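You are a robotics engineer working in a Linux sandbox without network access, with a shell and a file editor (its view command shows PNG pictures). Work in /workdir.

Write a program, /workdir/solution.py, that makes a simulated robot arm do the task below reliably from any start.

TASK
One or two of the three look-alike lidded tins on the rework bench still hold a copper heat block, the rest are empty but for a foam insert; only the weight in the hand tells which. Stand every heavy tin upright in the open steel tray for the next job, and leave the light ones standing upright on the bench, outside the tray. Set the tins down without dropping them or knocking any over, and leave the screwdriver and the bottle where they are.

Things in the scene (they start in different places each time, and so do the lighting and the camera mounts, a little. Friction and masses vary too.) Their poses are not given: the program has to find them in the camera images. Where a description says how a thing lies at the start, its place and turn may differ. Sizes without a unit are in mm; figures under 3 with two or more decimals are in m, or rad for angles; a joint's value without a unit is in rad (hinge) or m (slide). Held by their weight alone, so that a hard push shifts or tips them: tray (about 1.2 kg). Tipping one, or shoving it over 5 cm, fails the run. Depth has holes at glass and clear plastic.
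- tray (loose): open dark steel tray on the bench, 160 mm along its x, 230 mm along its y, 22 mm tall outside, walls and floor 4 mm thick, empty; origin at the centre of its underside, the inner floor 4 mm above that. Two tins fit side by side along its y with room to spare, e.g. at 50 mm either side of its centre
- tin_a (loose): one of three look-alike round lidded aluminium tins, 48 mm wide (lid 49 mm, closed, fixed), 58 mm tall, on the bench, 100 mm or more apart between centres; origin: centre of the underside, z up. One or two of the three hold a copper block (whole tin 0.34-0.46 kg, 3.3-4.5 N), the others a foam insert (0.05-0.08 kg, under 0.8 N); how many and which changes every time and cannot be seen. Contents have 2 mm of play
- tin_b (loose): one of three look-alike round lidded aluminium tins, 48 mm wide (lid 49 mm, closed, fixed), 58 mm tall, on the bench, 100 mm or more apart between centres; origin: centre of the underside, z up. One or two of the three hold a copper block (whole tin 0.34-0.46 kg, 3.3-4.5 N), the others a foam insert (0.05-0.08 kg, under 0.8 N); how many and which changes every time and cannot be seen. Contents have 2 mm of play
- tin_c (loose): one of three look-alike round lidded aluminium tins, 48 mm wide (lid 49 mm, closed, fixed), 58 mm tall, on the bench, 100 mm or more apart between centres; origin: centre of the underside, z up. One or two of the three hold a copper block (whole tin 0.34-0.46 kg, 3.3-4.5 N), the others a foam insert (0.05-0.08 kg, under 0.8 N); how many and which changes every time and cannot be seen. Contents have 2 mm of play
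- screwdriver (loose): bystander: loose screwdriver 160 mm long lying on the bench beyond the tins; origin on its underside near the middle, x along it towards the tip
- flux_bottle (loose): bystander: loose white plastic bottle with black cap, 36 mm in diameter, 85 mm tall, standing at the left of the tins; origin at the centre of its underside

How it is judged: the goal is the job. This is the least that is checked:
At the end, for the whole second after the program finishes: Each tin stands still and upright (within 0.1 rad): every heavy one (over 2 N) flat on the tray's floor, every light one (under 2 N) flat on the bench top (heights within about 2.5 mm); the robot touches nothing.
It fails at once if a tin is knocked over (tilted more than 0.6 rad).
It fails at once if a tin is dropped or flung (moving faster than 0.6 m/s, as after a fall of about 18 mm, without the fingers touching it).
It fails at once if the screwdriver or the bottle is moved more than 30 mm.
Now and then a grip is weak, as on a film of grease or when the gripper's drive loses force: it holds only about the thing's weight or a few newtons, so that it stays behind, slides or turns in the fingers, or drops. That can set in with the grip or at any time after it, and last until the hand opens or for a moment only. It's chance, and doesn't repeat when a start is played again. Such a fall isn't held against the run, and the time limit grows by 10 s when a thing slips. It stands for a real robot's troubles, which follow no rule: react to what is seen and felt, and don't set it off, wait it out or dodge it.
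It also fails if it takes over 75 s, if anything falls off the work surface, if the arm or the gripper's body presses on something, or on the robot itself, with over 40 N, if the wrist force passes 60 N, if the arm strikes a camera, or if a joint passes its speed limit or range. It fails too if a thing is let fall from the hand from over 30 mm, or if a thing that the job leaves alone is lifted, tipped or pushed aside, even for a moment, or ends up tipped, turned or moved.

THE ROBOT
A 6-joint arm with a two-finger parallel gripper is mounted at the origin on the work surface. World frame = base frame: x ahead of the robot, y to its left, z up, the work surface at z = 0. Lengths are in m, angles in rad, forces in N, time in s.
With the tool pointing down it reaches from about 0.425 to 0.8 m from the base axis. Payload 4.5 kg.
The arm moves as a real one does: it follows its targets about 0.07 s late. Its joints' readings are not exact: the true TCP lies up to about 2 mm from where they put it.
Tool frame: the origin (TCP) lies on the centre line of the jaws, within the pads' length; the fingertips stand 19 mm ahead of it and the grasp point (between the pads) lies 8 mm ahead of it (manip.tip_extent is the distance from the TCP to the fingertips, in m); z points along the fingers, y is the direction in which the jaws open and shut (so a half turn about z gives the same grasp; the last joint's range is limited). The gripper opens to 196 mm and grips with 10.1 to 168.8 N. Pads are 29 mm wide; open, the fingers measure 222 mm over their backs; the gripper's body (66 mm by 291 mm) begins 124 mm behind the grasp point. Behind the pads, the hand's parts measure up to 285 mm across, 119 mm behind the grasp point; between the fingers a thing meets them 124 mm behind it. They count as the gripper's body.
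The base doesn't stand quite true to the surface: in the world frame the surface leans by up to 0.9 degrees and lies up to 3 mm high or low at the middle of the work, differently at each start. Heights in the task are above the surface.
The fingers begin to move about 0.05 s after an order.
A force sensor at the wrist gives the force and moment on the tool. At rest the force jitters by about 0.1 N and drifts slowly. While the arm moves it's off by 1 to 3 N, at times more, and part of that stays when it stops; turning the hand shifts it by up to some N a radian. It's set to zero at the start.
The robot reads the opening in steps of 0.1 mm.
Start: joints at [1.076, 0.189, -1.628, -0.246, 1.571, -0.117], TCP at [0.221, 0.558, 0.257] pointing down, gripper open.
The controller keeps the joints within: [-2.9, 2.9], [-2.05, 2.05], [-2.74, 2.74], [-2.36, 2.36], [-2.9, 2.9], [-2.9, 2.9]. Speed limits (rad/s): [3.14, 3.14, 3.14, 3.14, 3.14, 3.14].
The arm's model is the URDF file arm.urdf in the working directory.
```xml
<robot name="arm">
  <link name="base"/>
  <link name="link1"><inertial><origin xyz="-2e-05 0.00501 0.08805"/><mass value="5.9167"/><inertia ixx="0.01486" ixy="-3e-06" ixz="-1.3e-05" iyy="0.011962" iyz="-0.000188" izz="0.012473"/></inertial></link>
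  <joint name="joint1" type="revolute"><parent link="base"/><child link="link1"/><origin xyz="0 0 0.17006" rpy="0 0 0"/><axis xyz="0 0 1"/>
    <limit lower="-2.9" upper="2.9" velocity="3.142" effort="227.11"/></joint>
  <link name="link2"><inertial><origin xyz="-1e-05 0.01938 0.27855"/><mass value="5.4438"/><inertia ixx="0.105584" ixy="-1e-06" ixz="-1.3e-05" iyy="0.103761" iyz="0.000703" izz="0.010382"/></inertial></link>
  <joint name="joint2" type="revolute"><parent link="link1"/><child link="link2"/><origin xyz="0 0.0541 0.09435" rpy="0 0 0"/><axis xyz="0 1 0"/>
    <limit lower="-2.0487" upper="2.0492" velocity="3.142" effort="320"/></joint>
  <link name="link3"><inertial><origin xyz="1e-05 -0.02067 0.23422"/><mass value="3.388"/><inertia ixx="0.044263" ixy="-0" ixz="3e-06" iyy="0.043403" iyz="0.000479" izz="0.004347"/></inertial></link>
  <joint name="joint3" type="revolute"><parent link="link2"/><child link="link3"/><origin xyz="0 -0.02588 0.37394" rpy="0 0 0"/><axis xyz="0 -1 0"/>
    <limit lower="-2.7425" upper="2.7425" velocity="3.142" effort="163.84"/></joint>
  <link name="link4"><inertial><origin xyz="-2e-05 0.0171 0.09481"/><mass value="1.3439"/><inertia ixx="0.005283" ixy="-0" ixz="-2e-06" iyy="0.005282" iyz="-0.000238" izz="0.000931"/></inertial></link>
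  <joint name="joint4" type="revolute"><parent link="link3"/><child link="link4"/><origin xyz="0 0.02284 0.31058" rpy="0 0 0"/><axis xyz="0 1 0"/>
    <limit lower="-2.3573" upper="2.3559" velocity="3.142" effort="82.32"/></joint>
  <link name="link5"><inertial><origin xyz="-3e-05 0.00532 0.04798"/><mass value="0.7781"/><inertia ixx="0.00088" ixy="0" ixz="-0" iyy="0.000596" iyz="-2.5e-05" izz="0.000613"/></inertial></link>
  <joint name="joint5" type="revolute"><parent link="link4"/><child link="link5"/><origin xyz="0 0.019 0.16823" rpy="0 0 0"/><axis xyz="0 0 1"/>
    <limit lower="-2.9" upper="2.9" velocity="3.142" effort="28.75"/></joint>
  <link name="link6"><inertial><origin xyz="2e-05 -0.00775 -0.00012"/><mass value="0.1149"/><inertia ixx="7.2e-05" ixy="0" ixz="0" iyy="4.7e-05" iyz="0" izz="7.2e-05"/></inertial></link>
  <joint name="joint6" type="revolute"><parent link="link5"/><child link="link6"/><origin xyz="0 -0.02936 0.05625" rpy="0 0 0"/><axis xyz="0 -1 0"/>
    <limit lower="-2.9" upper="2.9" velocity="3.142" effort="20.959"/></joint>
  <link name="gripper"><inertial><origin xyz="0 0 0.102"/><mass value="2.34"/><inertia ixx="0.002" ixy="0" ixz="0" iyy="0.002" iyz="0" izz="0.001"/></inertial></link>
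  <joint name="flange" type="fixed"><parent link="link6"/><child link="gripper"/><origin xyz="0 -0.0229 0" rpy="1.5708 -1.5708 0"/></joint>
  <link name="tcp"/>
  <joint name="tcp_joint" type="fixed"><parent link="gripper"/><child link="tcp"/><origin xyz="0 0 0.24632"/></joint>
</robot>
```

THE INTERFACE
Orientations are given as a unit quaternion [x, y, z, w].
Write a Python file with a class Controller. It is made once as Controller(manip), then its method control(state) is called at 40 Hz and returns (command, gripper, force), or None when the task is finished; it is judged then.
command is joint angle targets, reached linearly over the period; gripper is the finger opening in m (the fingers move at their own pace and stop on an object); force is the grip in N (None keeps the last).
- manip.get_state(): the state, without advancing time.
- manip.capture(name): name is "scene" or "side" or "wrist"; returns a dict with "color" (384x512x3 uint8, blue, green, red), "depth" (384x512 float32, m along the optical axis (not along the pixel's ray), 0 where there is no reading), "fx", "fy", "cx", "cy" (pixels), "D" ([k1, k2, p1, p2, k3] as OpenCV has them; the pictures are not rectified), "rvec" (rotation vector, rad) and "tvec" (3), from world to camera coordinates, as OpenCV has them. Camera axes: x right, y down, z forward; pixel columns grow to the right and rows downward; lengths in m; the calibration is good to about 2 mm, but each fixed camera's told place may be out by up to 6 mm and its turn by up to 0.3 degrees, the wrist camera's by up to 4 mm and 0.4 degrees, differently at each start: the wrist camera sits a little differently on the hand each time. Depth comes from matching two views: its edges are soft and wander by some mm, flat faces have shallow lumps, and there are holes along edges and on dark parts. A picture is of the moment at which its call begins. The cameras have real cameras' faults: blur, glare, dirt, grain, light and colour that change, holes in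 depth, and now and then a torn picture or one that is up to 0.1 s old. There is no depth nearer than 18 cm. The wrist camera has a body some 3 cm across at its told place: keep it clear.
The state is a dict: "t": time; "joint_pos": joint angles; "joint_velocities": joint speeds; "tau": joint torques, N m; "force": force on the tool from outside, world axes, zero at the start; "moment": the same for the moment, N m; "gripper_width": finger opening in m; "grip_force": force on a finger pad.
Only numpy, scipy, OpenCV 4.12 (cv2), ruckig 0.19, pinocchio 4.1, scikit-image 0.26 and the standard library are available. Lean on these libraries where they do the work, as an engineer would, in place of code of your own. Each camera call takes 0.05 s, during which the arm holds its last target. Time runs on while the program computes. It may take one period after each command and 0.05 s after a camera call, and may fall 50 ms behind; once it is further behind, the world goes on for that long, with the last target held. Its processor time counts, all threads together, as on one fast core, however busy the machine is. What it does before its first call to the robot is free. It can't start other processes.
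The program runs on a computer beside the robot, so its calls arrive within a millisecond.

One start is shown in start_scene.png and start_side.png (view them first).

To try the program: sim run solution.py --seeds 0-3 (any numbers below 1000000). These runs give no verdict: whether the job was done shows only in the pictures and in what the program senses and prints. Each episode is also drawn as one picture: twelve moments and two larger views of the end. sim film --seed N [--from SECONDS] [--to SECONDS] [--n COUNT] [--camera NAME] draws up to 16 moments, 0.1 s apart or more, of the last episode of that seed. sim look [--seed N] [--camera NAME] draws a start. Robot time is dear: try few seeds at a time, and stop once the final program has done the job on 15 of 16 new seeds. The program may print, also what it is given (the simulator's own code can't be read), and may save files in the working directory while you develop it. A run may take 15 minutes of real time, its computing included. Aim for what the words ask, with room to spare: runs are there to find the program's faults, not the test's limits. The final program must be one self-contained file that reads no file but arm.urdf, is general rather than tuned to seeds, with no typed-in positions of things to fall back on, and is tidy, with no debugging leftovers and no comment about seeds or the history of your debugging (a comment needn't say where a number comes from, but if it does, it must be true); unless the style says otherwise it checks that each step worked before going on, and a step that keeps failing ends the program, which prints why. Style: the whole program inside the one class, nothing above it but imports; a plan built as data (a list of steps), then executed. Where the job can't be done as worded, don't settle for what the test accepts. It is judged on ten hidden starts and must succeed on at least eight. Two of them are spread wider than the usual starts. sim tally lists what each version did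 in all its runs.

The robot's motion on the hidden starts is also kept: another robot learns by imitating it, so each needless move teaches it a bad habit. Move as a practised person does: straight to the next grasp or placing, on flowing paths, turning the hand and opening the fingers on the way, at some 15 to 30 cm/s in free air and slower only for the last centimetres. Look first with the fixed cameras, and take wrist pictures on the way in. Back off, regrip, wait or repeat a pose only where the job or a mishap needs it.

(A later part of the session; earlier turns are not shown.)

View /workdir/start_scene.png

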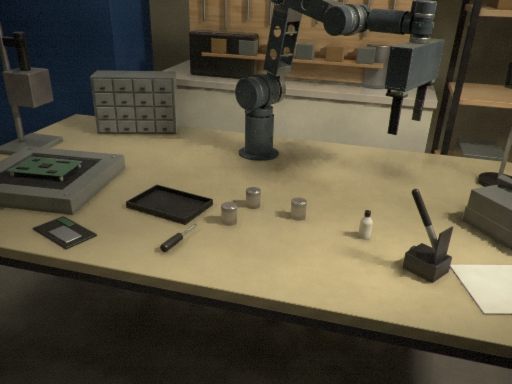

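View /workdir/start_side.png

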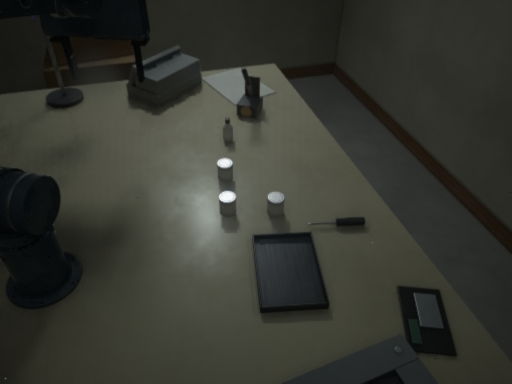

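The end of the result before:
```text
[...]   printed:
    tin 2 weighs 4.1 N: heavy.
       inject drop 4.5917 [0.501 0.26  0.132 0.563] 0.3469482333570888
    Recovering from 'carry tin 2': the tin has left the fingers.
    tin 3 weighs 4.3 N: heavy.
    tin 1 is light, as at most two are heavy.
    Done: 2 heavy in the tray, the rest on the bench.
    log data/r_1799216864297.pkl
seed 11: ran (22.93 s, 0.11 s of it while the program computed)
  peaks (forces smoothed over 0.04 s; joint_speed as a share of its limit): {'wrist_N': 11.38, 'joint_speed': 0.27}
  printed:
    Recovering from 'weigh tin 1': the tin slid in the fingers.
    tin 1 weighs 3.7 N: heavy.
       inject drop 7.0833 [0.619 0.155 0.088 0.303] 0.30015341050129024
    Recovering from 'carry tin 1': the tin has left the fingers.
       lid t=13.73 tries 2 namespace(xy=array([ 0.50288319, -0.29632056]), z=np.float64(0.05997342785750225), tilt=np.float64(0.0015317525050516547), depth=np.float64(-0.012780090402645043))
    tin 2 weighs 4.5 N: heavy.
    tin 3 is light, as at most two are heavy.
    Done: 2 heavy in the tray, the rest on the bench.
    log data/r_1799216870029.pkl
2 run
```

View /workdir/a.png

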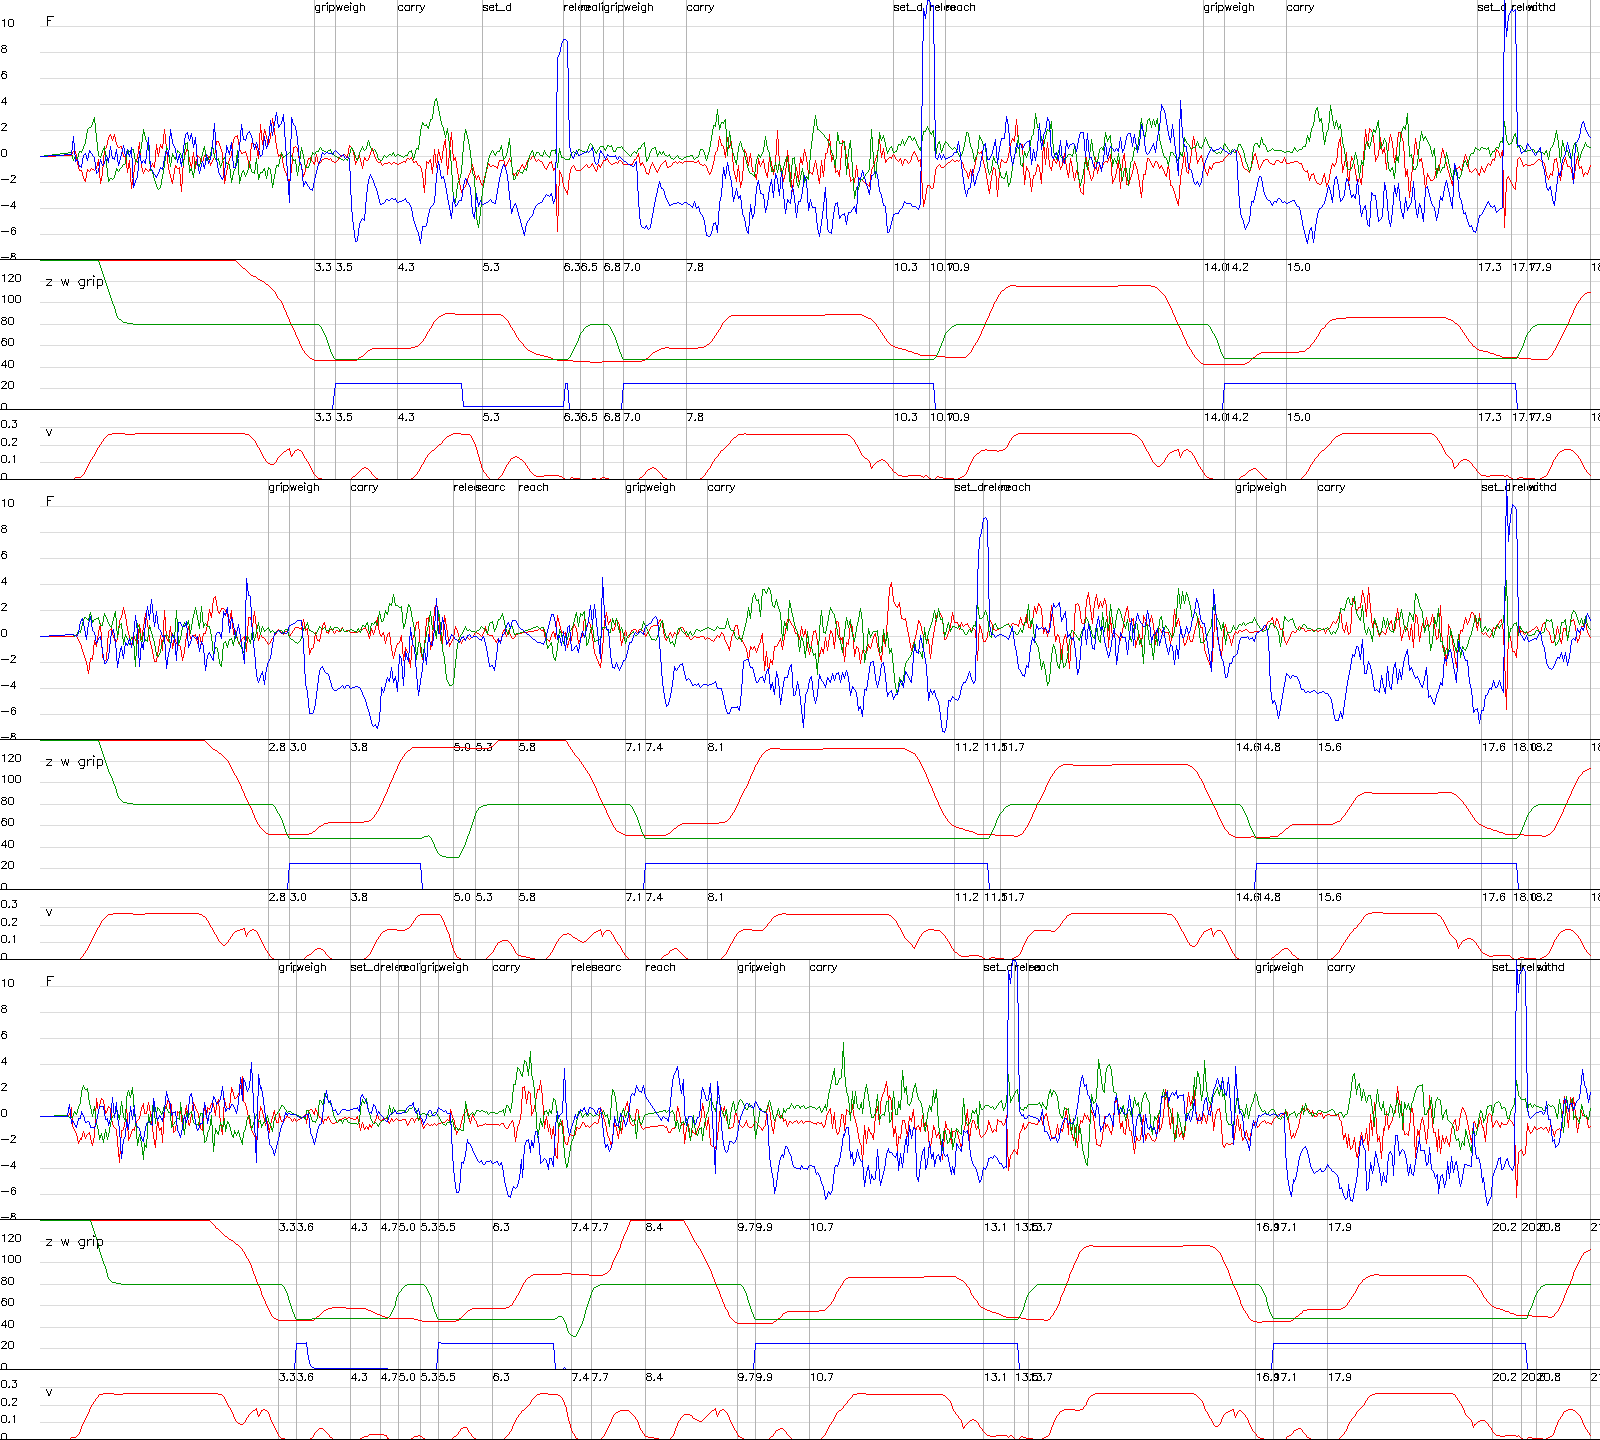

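```bash
cd /workdir; cat solution.py; awk 'length>120' solution.py; python3 -m pyflakes solution.py 2>&1 | head
```

```text
from collections import Counter
from itertools import product
from types import SimpleNamespace

import cv2
import numpy as np
import pinocchio as pin
import ruckig
from scipy import ndimage, spatial


class Controller:
    """Weighs look-alike tins in the hand and stands the heavy ones in the tray.

    The plan is a list of (action, tin) steps. An action that takes time yields once per
    control period. It raises Mishap if its check fails, upon which the plan is rebuilt.
    A pose is [x, y, z, yaw] of the TCP with the tool pointing down. Units are m, rad, N and s.
    """

    DT = 0.025
    MAX_TRIES = 4

    # The steps for one tin: one of the three ways to get the open hand around it, then HANDLE
    APPROACH = ("reach",)
    REGRIP = ("set_down", "release", "realign")
    FIND_AGAIN = ("release", "search", "reach")
    HANDLE = ("grip", "weigh", "carry", "set_down", "release", "inspect")

    # The things
    TIN_RADIUS, TIN_HEIGHT = 0.0245, 0.058
    SCREWDRIVER_SHAFT = 0.08  # too thin to show in depth, so this much room is left around the handle
    TRAY_HALF, TRAY_HEIGHT, TRAY_SHEET = np.array([0.080, 0.115]), 0.022, 0.004
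    SLOTS = np.array([[0, 0.05], [0, -0.05]])
    SPARE_SLOTS = np.array([[0.03, 0.062], [-0.03, 0.062], [0.03, -0.062], [-0.03, -0.062]])
    LIGHT_BELOW, HEAVY_ABOVE = 1.8, 2.6
    UPRIGHT = 0.08

    # The hand; footprints are half sizes along the tool's x and y
    OPEN, SHUT, GRIP = 0.080, 0.030, 25.0
    GRASP_DEPTH = 0.028
    FOOTPRINT_OPEN, FOOTPRINT_LADEN, FOOTPRINT_BODY = (0.015, 0.053), (0.025, 0.038), (0.033, 0.146)
    BODY_HEIGHT = 0.13
    REACH = (0.40, 0.82)

    # The motion
    TRAVEL_SPEED, VERTICAL_SPEED, TOUCH_SPEED = 0.27, 0.17, 0.025
    ACCELERATION, JERK = 0.9, 7.0
    CLEARANCE = 0.018
    WEIGH_LIFT, TOUCH_GAP = 0.012, 0.006
    TOUCH_FORCE, BUMP_FORCE = 4.0, 15.0
    BRAKING = np.cumsum(np.cos(np.linspace(0, np.pi / 2, 10)[1:]) ** 2)  # path samples covered while stopping

    # The top-down grid on which the fixed cameras' depth is gathered
    CELL, GRID_ORIGIN, GRID_SHAPE = 0.004, np.array([0.1, -0.7]), (210, 360)

    class Mishap(Exception):
        """A step did not work; `remedy` names the steps that lead back to a fresh grip, if any do."""

        def __init__(self, why, remedy=None):
            super().__init__(why)
            self.remedy = remedy

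    def __init__(self, manip):
        self.manip = manip
        self.model = pin.buildModelFromUrdf("arm.urdf")
        self.data = self.model.createData()
        self.tcp = self.model.getFrameId("tcp")
        self.rays = {}
        self.state = manip.get_state()
        self.joints = np.array(self.state["joint_pos"])
        frame = self.tool_frame(self.joints)
        self.pose = np.r_[frame.translation, np.arctan2(frame.rotation[1, 0], frame.rotation[0, 0])]
        self.opening = self.state["gripper_width"]
        self.tare = 0.0
        self.wrist_mount = self.bench = self.tray = self.clutter = self.uneven = self.hold = None
        self.tins = []
        self.run = self.execute()

    def control(self, state):
        self.state = state
        try:
            next(self.run)
        except StopIteration:
            return None
        return self.joints, self.opening, self.GRIP

    # ---------------------------------------------------------------- plan

    def make_plan(self, first=None, remedy=()):
        """Steps for the unfinished tins: a troubled one first, then from the farthest towards the tray."""
        waiting = [tin for tin in self.tins if not tin.done and tin is not first]
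        waiting.sort(key=lambda tin: -np.linalg.norm(tin.xy - self.tray.xy))
        plan = [(action, first) for action in remedy + self.HANDLE] if first else []
        plan += [(action, tin) for tin in waiting for action in self.APPROACH + self.HANDLE]
        return plan + [("count", None), ("withdraw", None)]

    def execute(self):
        self.calibrate_wrist()
        if not any(self.survey() for _ in range(self.MAX_TRIES)):
            print("Stopped: the fixed cameras do not show three tins and the tray.")
            return
        plan, failures = self.make_plan(), Counter()
        while plan:
            action, tin = plan.pop(0)
            if tin and tin.done:
                continue
            try:
                yield from getattr(self, action)(tin) or ()
            except self.Mishap as mishap:
                step = f"{action} {tin.name}" if tin else action
                failures[step] += 1
                if mishap.remedy is None or failures[step] >= self.MAX_TRIES:
                    print(f"Stopped at '{step}', try {failures[step]}: {mishap}.")
                    return
                print(f"Recovering from '{step}': {mishap}.")
                plan = self.make_plan(tin, mishap.remedy)
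        print(f"Done: {self.heavy_count()} heavy in the tray, the rest on the bench.")

    def heavy_count(self):
        return sum(bool(tin.heavy) for tin in self.tins)

    # ---------------------------------------------------------------- actions

    def reach(self, tin):
        """Swing over the tin and down around it, aiming by a wrist picture on the way in."""
        self.opening = self.OPEN
        lid_z = self.floor_z(tin.xy) + self.TIN_HEIGHT
        goal = self.grasp_pose(tin.xy, lid_z, self.clear_yaw(tin, tin.xy))
        bow, top = self.route(goal, tin, self.FOOTPRINT_OPEN, self.TIN_HEIGHT + self.TRAY_SHEET)
        path = self.arch(goal, top + 2 * self.CLEARANCE + self.manip.tip_extent, bow)
        above_lid = np.flatnonzero(path[:, 2] > lid_z + self.manip.tip_extent)[-1]
        lid, path = yield from self.glance(path, above_lid)
        if lid is None:
            raise self.Mishap("no tin under the hand", self.FIND_AGAIN)
        # A late picture from a sinking hand misjudges height, so that part of the correction is bounded.
        aim = self.grasp_pose(lid.xy, np.clip(lid.z, lid_z - 0.003, lid_z + 0.008), goal[3])
        tin.xy = lid.xy
        if len((yield from self.follow(self.bend(path, aim - goal), self.bumped))):
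            raise self.Mishap("the fingers struck something", self.FIND_AGAIN)

    def grip(self, tin):
        """Close on the tin, refreshing the force sensor's zero while the fingers are still on their way."""
        self.opening = self.SHUT
        free = [self.state["force"][2]]
        for _ in range(round(0.6 / self.DT)):
            yield
            if self.state["gripper_width"] > 2 * self.TIN_RADIUS + 0.005:
                free.append(self.state["force"][2])
            elif self.firm():
                break
        self.tare = (self.tare + np.median(free[-5:])) / 2
        lid = self.find_lid()
        if lid is None or not self.holding():
            raise self.Mishap("no tin in the fingers", self.FIND_AGAIN)
        if tin.heavy is None and lid.tilt < self.UPRIGHT:
            self.bench[2] += lid.z - self.TIN_HEIGHT - self.floor_z(tin.xy)
        self.hold = SimpleNamespace(origin=tin.xy, height=lid.depth + self.TIN_HEIGHT, depth=lid.depth, slip=0.0)

    def weigh(self, tin):
        """Lift the tin just clear and read its weight, which counts only if it came along."""
        yield from self.follow(self.vertical(self.WEIGH_LIFT))
        yield from self.feel(0.1)
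        weight = -(yield from self.feel(0.2))
        if self.measure_slip() > self.WEIGH_LIFT / 3:
            raise self.Mishap("the tin slid in the fingers", self.REGRIP)
        if tin.heavy is None:
            if not (abs(weight) < self.LIGHT_BELOW or weight > self.HEAVY_ABOVE):
                raise self.Mishap(f"{weight:.1f} N is neither light nor heavy", self.REGRIP)
            tin.heavy = bool(weight > self.HEAVY_ABOVE)
            print(f"{tin.name} weighs {weight:.1f} N: {'heavy' if tin.heavy else 'light'}.")
        for other in self.tins:
            if other.heavy is None and self.heavy_count() == 2:
                other.heavy, other.done = False, True
                print(f"{other.name} is light, as at most two are heavy.")
        if tin.heavy and not self.firm():
            raise self.Mishap("the grip is too weak to carry the tin", self.REGRIP)

    def carry(self, tin):
        """Take a heavy tin low over the rim to just above its slot; halt over clear ground if the grip fails."""
        if not tin.heavy:
            return
        slot = self.free_slot(tin)
        goal = np.r_[slot, self.floor_z(slot) + self.hold.height + self.TOUCH_GAP, self.clear_yaw(tin, slot)]
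        bow, top = self.route(goal, tin, self.FOOTPRINT_LADEN, self.TRAY_HEIGHT)
        path = self.arch(goal, top + self.CLEARANCE + self.hold.height + self.hold.slip, bow, self.TOUCH_SPEED)
        sinking = np.flatnonzero(path[:, 2] > path[:, 2].max() - 0.004)[-1]

        def failing(halt):
            return not self.holding() or self.bumped() or (not self.firm() and self.can_stand(tin, halt[:2]))

        lid, path = yield from self.glance(path, sinking, failing)
        if lid:
            self.hold.slip = lid.depth - self.hold.depth
            path = yield from self.follow(self.bend(path, [0, 0, self.hold.slip, 0]),
                                          lambda _: not self.holding() or self.bumped())
        if len(path) and not self.bumped():
            yield from self.brake(path)
        tin.xy = self.pose[:2]
        if len(path):
            if self.holding() and not self.can_stand(tin, tin.xy, margin=0.006):
                raise self.Mishap("the carry was blocked where the tin cannot stand")
            self.measure_slip()
            raise self.Mishap("the hold failed on the way", self.REGRIP)

    def set_down(self, tin):
        """Lower the tin until the ground is felt, or is seen to push it up between weak fingers."""
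        landing = self.floor_z(self.pose[:2]) + self.hold.height + self.hold.slip
        gap = self.pose[2] - landing - self.TOUCH_GAP
        if gap > 0.002:
            yield from self.follow(self.vertical(-gap, -self.TOUCH_SPEED),
                                   lambda _: not self.holding() or self.bumped())
        creep = np.array([0, 0, self.TOUCH_SPEED * self.DT, 0])
        while self.holding() and self.pose[2] > landing - 1.5 * self.TOUCH_GAP:
            self.command(self.pose - creep)
            if (yield from self.feel(self.DT)) > self.TOUCH_FORCE:
                if (yield from self.feel(3 * self.DT)) > self.TOUCH_FORCE / 2:
                    return
        slip = self.hold.slip
        if self.measure_slip() > slip - 0.002:
            raise self.Mishap("no ground under the tin")

    def release(self, _):
        self.opening = self.OPEN
        for _ in range(round(1.5 / self.DT)):
            yield
            if self.state["gripper_width"] > self.OPEN - 0.012:
                return
        raise self.Mishap("the fingers do not open")

    def inspect(self, tin):
        self.look_over(tin)
        if not tin.done:
            raise self.Mishap("the tin does not stand upright in its place", ("realign",))

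    def realign(self, tin):
        """Centre the open hand on the tin that stands between the fingers, unless it is where it belongs."""
        lid = self.look_over(tin)
        if not tin.done:
            shift = self.grasp_pose(lid.xy, lid.z, self.pose[3]) - self.pose
            distance = np.linalg.norm(shift) + 1e-9
            yield from self.follow(self.pose + np.outer(self.stroke(distance, self.VERTICAL_SPEED), shift / distance))

    def search(self, tin):
        """Lift the open hand out of the fixed cameras' way and find a lost tin near it."""
        self.opening = self.OPEN
        yield from self.follow(self.vertical(self.bench_z(self.pose[:2]) + 0.16 - self.pose[2]))
        for _ in range(self.MAX_TRIES):
            for xy in self.find_tins(self.scan(), 0.3):
                if (np.linalg.norm(xy - self.pose[:2]) < 0.2 and self.nearest(self.clutter, xy) > 0.02
                        and self.tin_distance(tin, xy) > 1.5 * self.TIN_RADIUS):
                    tin.xy = xy
                    tin.done = bool(tin.heavy) and self.tray_distance(xy) < -self.TIN_RADIUS - 0.02
                    return
        raise self.Mishap("the tin is not standing anywhere near the hand")

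    def count(self, _):
        """At least one tin must have been heavy; if none was, all are weighed again."""
        if not self.heavy_count():
            for tin in self.tins:
                tin.heavy, tin.done = None, False
            raise self.Mishap("all three tins felt light", ())

    def withdraw(self, _):
        yield from self.follow(self.vertical(self.GRASP_DEPTH + 2 * self.CLEARANCE))

    # ---------------------------------------------------------------- checks

    def feel(self, duration):
        """Hold still and return the upward force on the hand."""
        forces = []
        for _ in range(round(duration / self.DT)):
            yield
            forces.append(self.state["force"][2])
        return np.median(forces) - self.tare

    def holding(self):
        return abs(self.state["gripper_width"] - 2 * self.TIN_RADIUS) < 0.005

    def firm(self):
        return self.state["grip_force"] > self.GRIP / 2

    def bumped(self, _=None):
        return np.linalg.norm(self.state["force"]) > self.BUMP_FORCE

    def measure_slip(self):
        """See how far the tin has slid down in the fingers since it was gripped."""
        if not self.holding():
            raise self.Mishap("the tin has left the fingers", self.FIND_AGAIN)
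        lid = self.find_lid()
        if lid is None:
            raise self.Mishap("the held tin's lid is not in sight", self.REGRIP)
        self.hold.slip = lid.depth - self.hold.depth
        return self.hold.slip

    def look_over(self, tin):
        """Note where the tin between the open fingers stands, and whether that finishes it."""
        lid = self.find_lid()
        if lid is None:
            raise self.Mishap("no tin between the fingers", self.FIND_AGAIN)
        tin.xy = lid.xy
        tin.done = lid.tilt < self.UPRIGHT and tin.heavy == (self.tray_distance(lid.xy) < 0)
        return lid

    # ---------------------------------------------------------------- motion

    def tool_frame(self, joints):
        pin.framesForwardKinematics(self.model, self.data, np.asarray(joints))
        return self.data.oMf[self.tcp].copy()

    def command(self, pose):
        """Make the pose the arm's target, by Newton steps from the last target."""
        c, s = np.cos(pose[3]), np.sin(pose[3])
        target = pin.SE3(np.array([[c, s, 0], [s, -c, 0], [0, 0, -1.0]]), np.array(pose[:3]))
        joints = self.joints
        for _ in range(10):
            error = pin.log6(self.tool_frame(joints).actInv(target)).vector
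            if np.linalg.norm(error) < 1e-6:
                break
            jacobian = pin.computeFrameJacobian(self.model, self.data, joints, self.tcp)
            joints = joints + np.linalg.solve(jacobian, error)
        if (np.linalg.norm(error) > 1e-4 or np.any(np.abs(joints) > self.model.upperPositionLimit - 0.01)
< truncated lines 322-388 >
...ise, 0), (across, across_at), (fall, fall_at)))
        return self.track(level_goal, bow, np.interp(across, along, shares)) + np.outer(rise - fall, [0, 0, 1, 0])

    # ---------------------------------------------------------------- free space

    @staticmethod
    def box_distance(xy, centre, yaw, half):
        """Distance of points from a turned rectangle, negative inside it."""
        offset = xy - centre
        local = (offset[..., 0] + 1j * offset[..., 1]) * np.exp(-1j * yaw)
        x, y = np.abs(local.real) - half[0], np.abs(local.imag) - half[1]
        return np.sqrt(np.maximum(x, 0) ** 2 + np.maximum(y, 0) ** 2) + np.minimum(np.maximum(x, y), 0)

    @staticmethod
    def nearest(points, xy):
        return np.linalg.norm(points[:, :2] - xy, axis=1).min(initial=np.inf)

    def tray_distance(self, xy):
        return self.box_distance(xy, self.tray.xy, self.tray.yaw, self.TRAY_HALF)

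    def bench_z(self, xy):
        return xy @ self.bench[:2] + self.bench[2]

    def floor_z(self, xy):
        return self.bench_z(xy) + self.TRAY_SHEET * (self.tray_distance(xy) < 0)

    def obstacles(self, tin):
        """Rows of [x, y, height] for all that stands on the bench, other than the given tin."""
        angles = np.linspace(0, 2 * np.pi, 16, endpoint=False)
        rim = np.c_[self.TIN_RADIUS * np.cos(angles), self.TIN_RADIUS * np.sin(angles), np.zeros(16)]
        top = self.TIN_HEIGHT + self.TRAY_SHEET
        return np.vstack([self.clutter] + [rim + np.r_[other.xy, top] for other in self.tins if other is not tin])

    def tin_distance(self, tin, xy):
        """Distance from a place to the centre of the nearest tin other than the given one."""
        return min(np.linalg.norm(other.xy - xy) for other in self.tins if other is not tin)

    def can_stand(self, tin, xy, margin=0.012):
        """Whether the tin could be set down at a place: where it stood, or on a free bit of bench or tray."""
        if np.linalg.norm(xy - self.hold.origin) < self.CLEARANCE - margin:
            return True
        room = self.TIN_RADIUS + margin
        in_tray = self.tray_distance(xy) < -room
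        on_bench = self.tray_distance(xy) > room and self.nearest(self.uneven, xy) > room + self.SCREWDRIVER_SHAFT
        return (in_tray or on_bench) and self.nearest(self.obstacles(tin), xy) > self.FOOTPRINT_OPEN[1] + 0.005

    def free_slot(self, tin):
        """The tin's place in the tray; the near slot is kept for last so that no tin has to pass another."""
        c, s = np.cos(self.tray.yaw), np.sin(self.tray.yaw)
        slots, spares = (self.tray.xy + local @ np.array([[c, s], [-s, c]]) for local in (self.SLOTS, self.SPARE_SLOTS))
        more_may_come = any(other.heavy is None for other in self.tins)
        slots = sorted(slots, key=lambda xy: np.linalg.norm(xy - tin.xy), reverse=more_may_come)
        return max(slots + list(spares), key=lambda xy: min(self.tin_distance(tin, xy), 0.08))

    def grasp_pose(self, xy, lid_z, yaw):
        return np.r_[xy, lid_z + self.manip.tip_extent - self.GRASP_DEPTH, yaw]

    def clear_yaw(self, tin, xy):
        """The least turn that keeps the open hand clear of its neighbours at a place, camera outwards."""
        things = self.obstacles(tin)
        things = things[np.linalg.norm(things[:, :2] - xy, axis=1) < 0.2]
        tall = things[things[:, 2] > self.BODY_HEIGHT]
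        around = xy + self.kernel_xy(0.07).reshape(-1, 2)
        low = np.vstack([self.uneven, around[np.abs(self.tray_distance(around)) < self.TRAY_SHEET / 2]])
        outwards = np.arctan2(xy[1], xy[0])

        def cost(yaw):
            crowding = sum(margin - self.box_distance(points[:, :2], xy, yaw, footprint).min(initial=margin)
                           for points, footprint, margin in ((things, self.FOOTPRINT_OPEN, 0.02),
                                                             (tall, self.FOOTPRINT_BODY, 0.02),
                                                             (low, self.FOOTPRINT_OPEN, 0.006)))
            return 150 * crowding + (yaw - outwards) ** 2 + 0.3 * abs(yaw - self.pose[3])

        return min(outwards + np.linspace(-1.5, 1.5, 31), key=cost)

    def route(self, goal, tin, footprint, least_height):
        """Sideways bow of a short, low way to the goal, and the z of the highest thing under it."""
        span = np.linalg.norm(goal[:2] - self.pose[:2])
        offsets = min(0.6 * span, 0.2) * np.linspace(-1, 1, 7)
        things = self.obstacles(tin)
        heading = np.arctan2(*(goal - self.pose)[1::-1])
        things = things[self.box_distance(things[:, :2], (goal + self.pose)[:2] / 2, heading,
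                                          (span / 2, 0.75 * offsets[-1])) < 0.08]
        options = []
        for bow in product(offsets, repeat=2):
            poses = self.track(goal, bow, np.linspace(0, 1, 30))
            room = self.box_distance(things[:, :2], poses[:, None, :2], poses[:, 3:], footprint)
            in_the_way = room.min(axis=0) < np.clip(np.minimum(room[0], room[-1]) - 0.002, 0.008, 0.022)
            height = things[in_the_way, 2].max(initial=least_height)
            radii = np.linalg.norm(poses[:, :2], axis=1)
            overreach = np.abs(radii - np.clip(radii, *self.REACH)).max()
            length = np.linalg.norm(np.diff(poses[:, :2], axis=0), axis=1).sum()
            options.append((length + 3 * height + 20 * overreach, bow, height + self.bench_z(poses[:, :2]).max()))
        return min(options)[1:]

    # ---------------------------------------------------------------- sight

    def cloud(self, camera, mount=None):
        """A new picture's points, the level area each one covers, and the camera's told pose.

        The points are in the world frame, or in the frame in which `mount` places the camera.
        """
        shot = self.manip.capture(camera)
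        if camera not in self.rays:
            matrix = np.array([[shot["fx"], 0, shot["cx"]], [0, shot["fy"], shot["cy"]], [0, 0, 1]])
            pixels = np.indices(shot["depth"].shape, dtype=float)[::-1].reshape(2, -1).T.copy()
            rays = cv2.undistortPoints(pixels[:, None], matrix, np.asarray(shot["D"]))[:, 0]
            self.rays[camera] = np.c_[rays, np.ones(len(rays))]
        told = pin.SE3(cv2.Rodrigues(np.asarray(shot["rvec"]))[0], np.asarray(shot["tvec"])).inverse()
        place = told if mount is None else mount
        depth = shot["depth"].ravel()
        rays, depth = self.rays[camera][depth > 0] @ place.rotation.T, depth[depth > 0]
        areas = depth ** 2 / (shot["fx"] * shot["fy"] * np.maximum(np.abs(rays[:, 2]), 0.1))
        return rays * depth[:, None] + place.translation, areas, told

    @staticmethod
    def fit_plane(points, level, tolerances):
        """[a, b, c] of z = ax + by + c, fitted ever closer starting from a level, and its inliers."""
        design, plane = np.c_[points[:, :2], np.ones(len(points))], np.array([0, 0, level])
        for tolerance in tolerances:
            inliers = np.abs(points[:, 2] - design @ plane) < tolerance
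            plane = np.linalg.lstsq(design[inliers], points[inliers, 2], rcond=None)[0]
        return plane, inliers

    def scan(self):
        """Both fixed cameras' depth as grid cells, heights above the bench and areas; and the bench plane."""
        cameras = ("side", "scene", "side", "scene")
        parts, planes = [], []
        for camera in cameras:
            points, areas, _ = self.cloud(camera)
            index = np.round((points[:, :2] - self.GRID_ORIGIN) / self.CELL).astype(int)
            keep = np.all((index >= 0) & (index < self.GRID_SHAPE), axis=1) & (np.abs(points[:, 2] - 0.08) < 0.12)
            points = points[keep]
            planes.append(self.fit_plane(points[::7], 0.0, (0.03, 0.012, 0.006))[0])
            heights = points[:, 2] - points[:, :2] @ planes[-1][:2] - planes[-1][2]
            parts.append((np.ravel_multi_index(index[keep].T, self.GRID_SHAPE), heights, areas[keep] / len(cameras)))
        cells, heights, areas = (np.concatenate(column) for column in zip(*parts))
        return SimpleNamespace(cells=cells, heights=heights, areas=areas, bench=np.mean(planes, axis=0))

    def grid_sum(self, scan, values):
        return np.bincount(scan.cells, values, np.prod(self.GRID_SHAPE)).reshape(self.GRID_SHAPE).astype(np.float32)

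    def grid_xy(self, index):
        return self.GRID_ORIGIN + self.CELL * np.asarray(index)

    def kernel_xy(self, radius):
        """Offsets of the cells of a square kernel from its middle."""
        half = int(np.ceil(radius / self.CELL))
        return self.CELL * np.moveaxis(np.mgrid[-half:half + 1, -half:half + 1], 0, -1)

    def cover(self, scan, low, high):
        """Share of each cell that is covered by surface between two heights."""
        return self.grid_sum(scan, scan.areas * (scan.heights > low) * (scan.heights < high)) / self.CELL ** 2

    def find_tins(self, scan, least_score):
        """Places, best first, with a lid-sized disc at lid height and nothing around or above it."""
        radii = np.linalg.norm(self.kernel_xy(0.052), axis=-1)
        disc, ring = radii < self.TIN_RADIUS + 0.003, (radii > 0.038) & (radii < 0.052)
        lid_cells = np.pi * (self.TIN_RADIUS / self.CELL) ** 2
        score = (cv2.filter2D(self.cover(scan, 0.049, 0.069), -1, (1.0 * disc - ring) / lid_cells)
                 - 2 * cv2.filter2D(self.cover(scan, 0.071, 0.095), -1, disc / lid_cells))
        score = cv2.GaussianBlur(score, (0, 0), 1.0)
        places = []
        while score.max() > least_score:
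            row, column = map(int, np.unravel_index(score.argmax(), score.shape))
            places.append(self.grid_xy((row, column)))
            cv2.circle(score, (column, row), round(2 * self.TIN_RADIUS / self.CELL), 0, -1)
        return places

    def find_ridges(self, scan):
        """How far each cell stands above its close surroundings, up to 8 mm."""
        heights = self.grid_sum(scan, np.clip(scan.heights, -0.005, self.TRAY_HEIGHT))
        counts = self.grid_sum(scan, None)
        relief = cv2.GaussianBlur(heights, (0, 0), 1.0) / (cv2.GaussianBlur(counts, (0, 0), 1.0) + 0.05)
        return np.minimum(cv2.morphologyEx(relief, cv2.MORPH_TOPHAT, np.ones((7, 7))), 0.008)

    def find_tray(self, ridges):
        """The tray's place and turn, from the best match of its rectangular rim, or None."""
        offsets = self.kernel_xy(np.linalg.norm(self.TRAY_HALF) + 0.02)

        def match(yaw):
            away = np.abs(self.box_distance(offsets, 0, yaw, self.TRAY_HALF - self.TRAY_SHEET / 2))
            rim, beside = np.exp(-(away / 0.005) ** 2), (away > 0.011) & (away < 0.022)
            scores = cv2.filter2D(ridges, -1, rim / rim.sum() - beside / beside.sum())
            _, score, _, (column, row) = cv2.minMaxLoc(scores)
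            return score, yaw, row, column

        rough = max(map(match, np.radians(np.arange(-90, 90, 6))))[1]
        score, yaw, row, column = max(map(match, rough + np.radians(np.arange(-3, 4, 1.5))))
        return SimpleNamespace(xy=self.grid_xy((row, column)), yaw=yaw) if score > 0.0025 else None

    def find_clutter(self, scan):
        """Rows of [x, y, height] for whatever stands well taller than the tray."""
        tops = np.zeros(np.prod(self.GRID_SHAPE))
        np.maximum.at(tops, scan.cells, scan.heights)
        tops = ndimage.maximum_filter(tops.reshape(self.GRID_SHAPE), 7)
        solid = cv2.blur(self.cover(scan, 0.032, np.inf), (3, 3)) > 0.4
        return np.c_[self.grid_xy(np.argwhere(solid)), tops[solid]]

    def without_tins(self, points):
        distances = np.linalg.norm(points[:, None, :2] - [tin.xy for tin in self.tins], axis=-1)
        return points[distances.min(axis=1) > self.TIN_RADIUS + 0.018]

    def survey(self):
        """Map the bench with the fixed cameras; returns whether the tray and all three tins were found."""
        scan = self.scan()
        ridges = self.find_ridges(scan)
        self.bench, self.tray, places = scan.bench, self.find_tray(ridges), self.find_tins(scan, 0.55)[:3]
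        if self.tray is None or len(places) < 3:
            return False
        self.tins = [SimpleNamespace(name=f"tin {number}", xy=xy, heavy=None, done=False)
                     for number, xy in enumerate(places, 1)]
        self.clutter = self.without_tins(self.find_clutter(scan))
        uneven = self.without_tins(self.grid_xy(np.argwhere(ndimage.binary_opening(ridges > 0.004, np.ones((3, 3))))))
        self.uneven = uneven[self.tray_distance(uneven) > 0.015]
        return True

    def calibrate_wrist(self):
        """Place the wrist camera on the hand, correcting its told place by where it sees the two pads."""
        frame = self.tool_frame(self.state["joint_pos"])
        points, _, told = self.cloud("wrist")
        self.wrist_mount = frame.actInv(told)
        points = (points - frame.translation) @ frame.rotation
        points = points[(np.abs(points[:, 2] + 0.004) < 0.016) & (np.abs(points[:, 0]) < 0.025)]
        pads = [points[np.abs(points[:, 1] - side * self.opening / 2) < 0.015] for side in (-1, 1)]
        if min(map(len, pads)) > 200:
            middles = [(np.percentile(pad[:, 0], [3, 97]).mean(), np.median(pad[:, 1]), 0) for pad in pads]
            self.wrist_mount.translation -= np.clip(np.mean(middles, axis=0), -0.006, 0.006)

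    def find_lid(self):
        """The lid under the hand (place, height, tilt and depth along the tool) by the wrist camera, or None."""
        for _ in range(self.MAX_TRIES):
            state = self.manip.get_state()
            frame = self.tool_frame(state["joint_pos"])
            points = self.cloud("wrist", self.wrist_mount)[0]
            points = points[np.hypot(points[:, 0], points[:, 1]) < 0.044]
            fingers = ((np.abs(points[:, 1]) > state["gripper_width"] / 2 - 0.004)
                       & (points[:, 2] < self.manip.tip_extent + 0.006))
            points = points[~fingers] @ frame.rotation.T + frame.translation
            points = points[points[:, 2] > self.bench_z(points[:, :2]) + 0.04]
            if len(points) < 500:
                continue
            plane, on_lid = self.fit_plane(points, np.median(points[:, 2]), (0.008, 0.004, 0.003))
            points = points[on_lid, :2]
            points = points[spatial.cKDTree(points).query_ball_point(points, 0.003, return_length=True) >= 14]
            if len(points) < 400:
                continue
            outline = cv2.convexHull((points / self.TIN_RADIUS).astype(np.float32))
            moments = cv2.moments(outline)
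            if moments["m00"] > 0.65 * np.pi and cv2.minEnclosingCircle(outline)[1] < 1.2:
                xy = self.TIN_RADIUS * np.array([moments["m10"], moments["m01"]]) / moments["m00"]
                z = plane @ np.r_[xy, 1]
                return SimpleNamespace(xy=xy, z=z, tilt=np.arctan(np.hypot(*plane[:2])), depth=frame.translation[2] - z)
        return None
```

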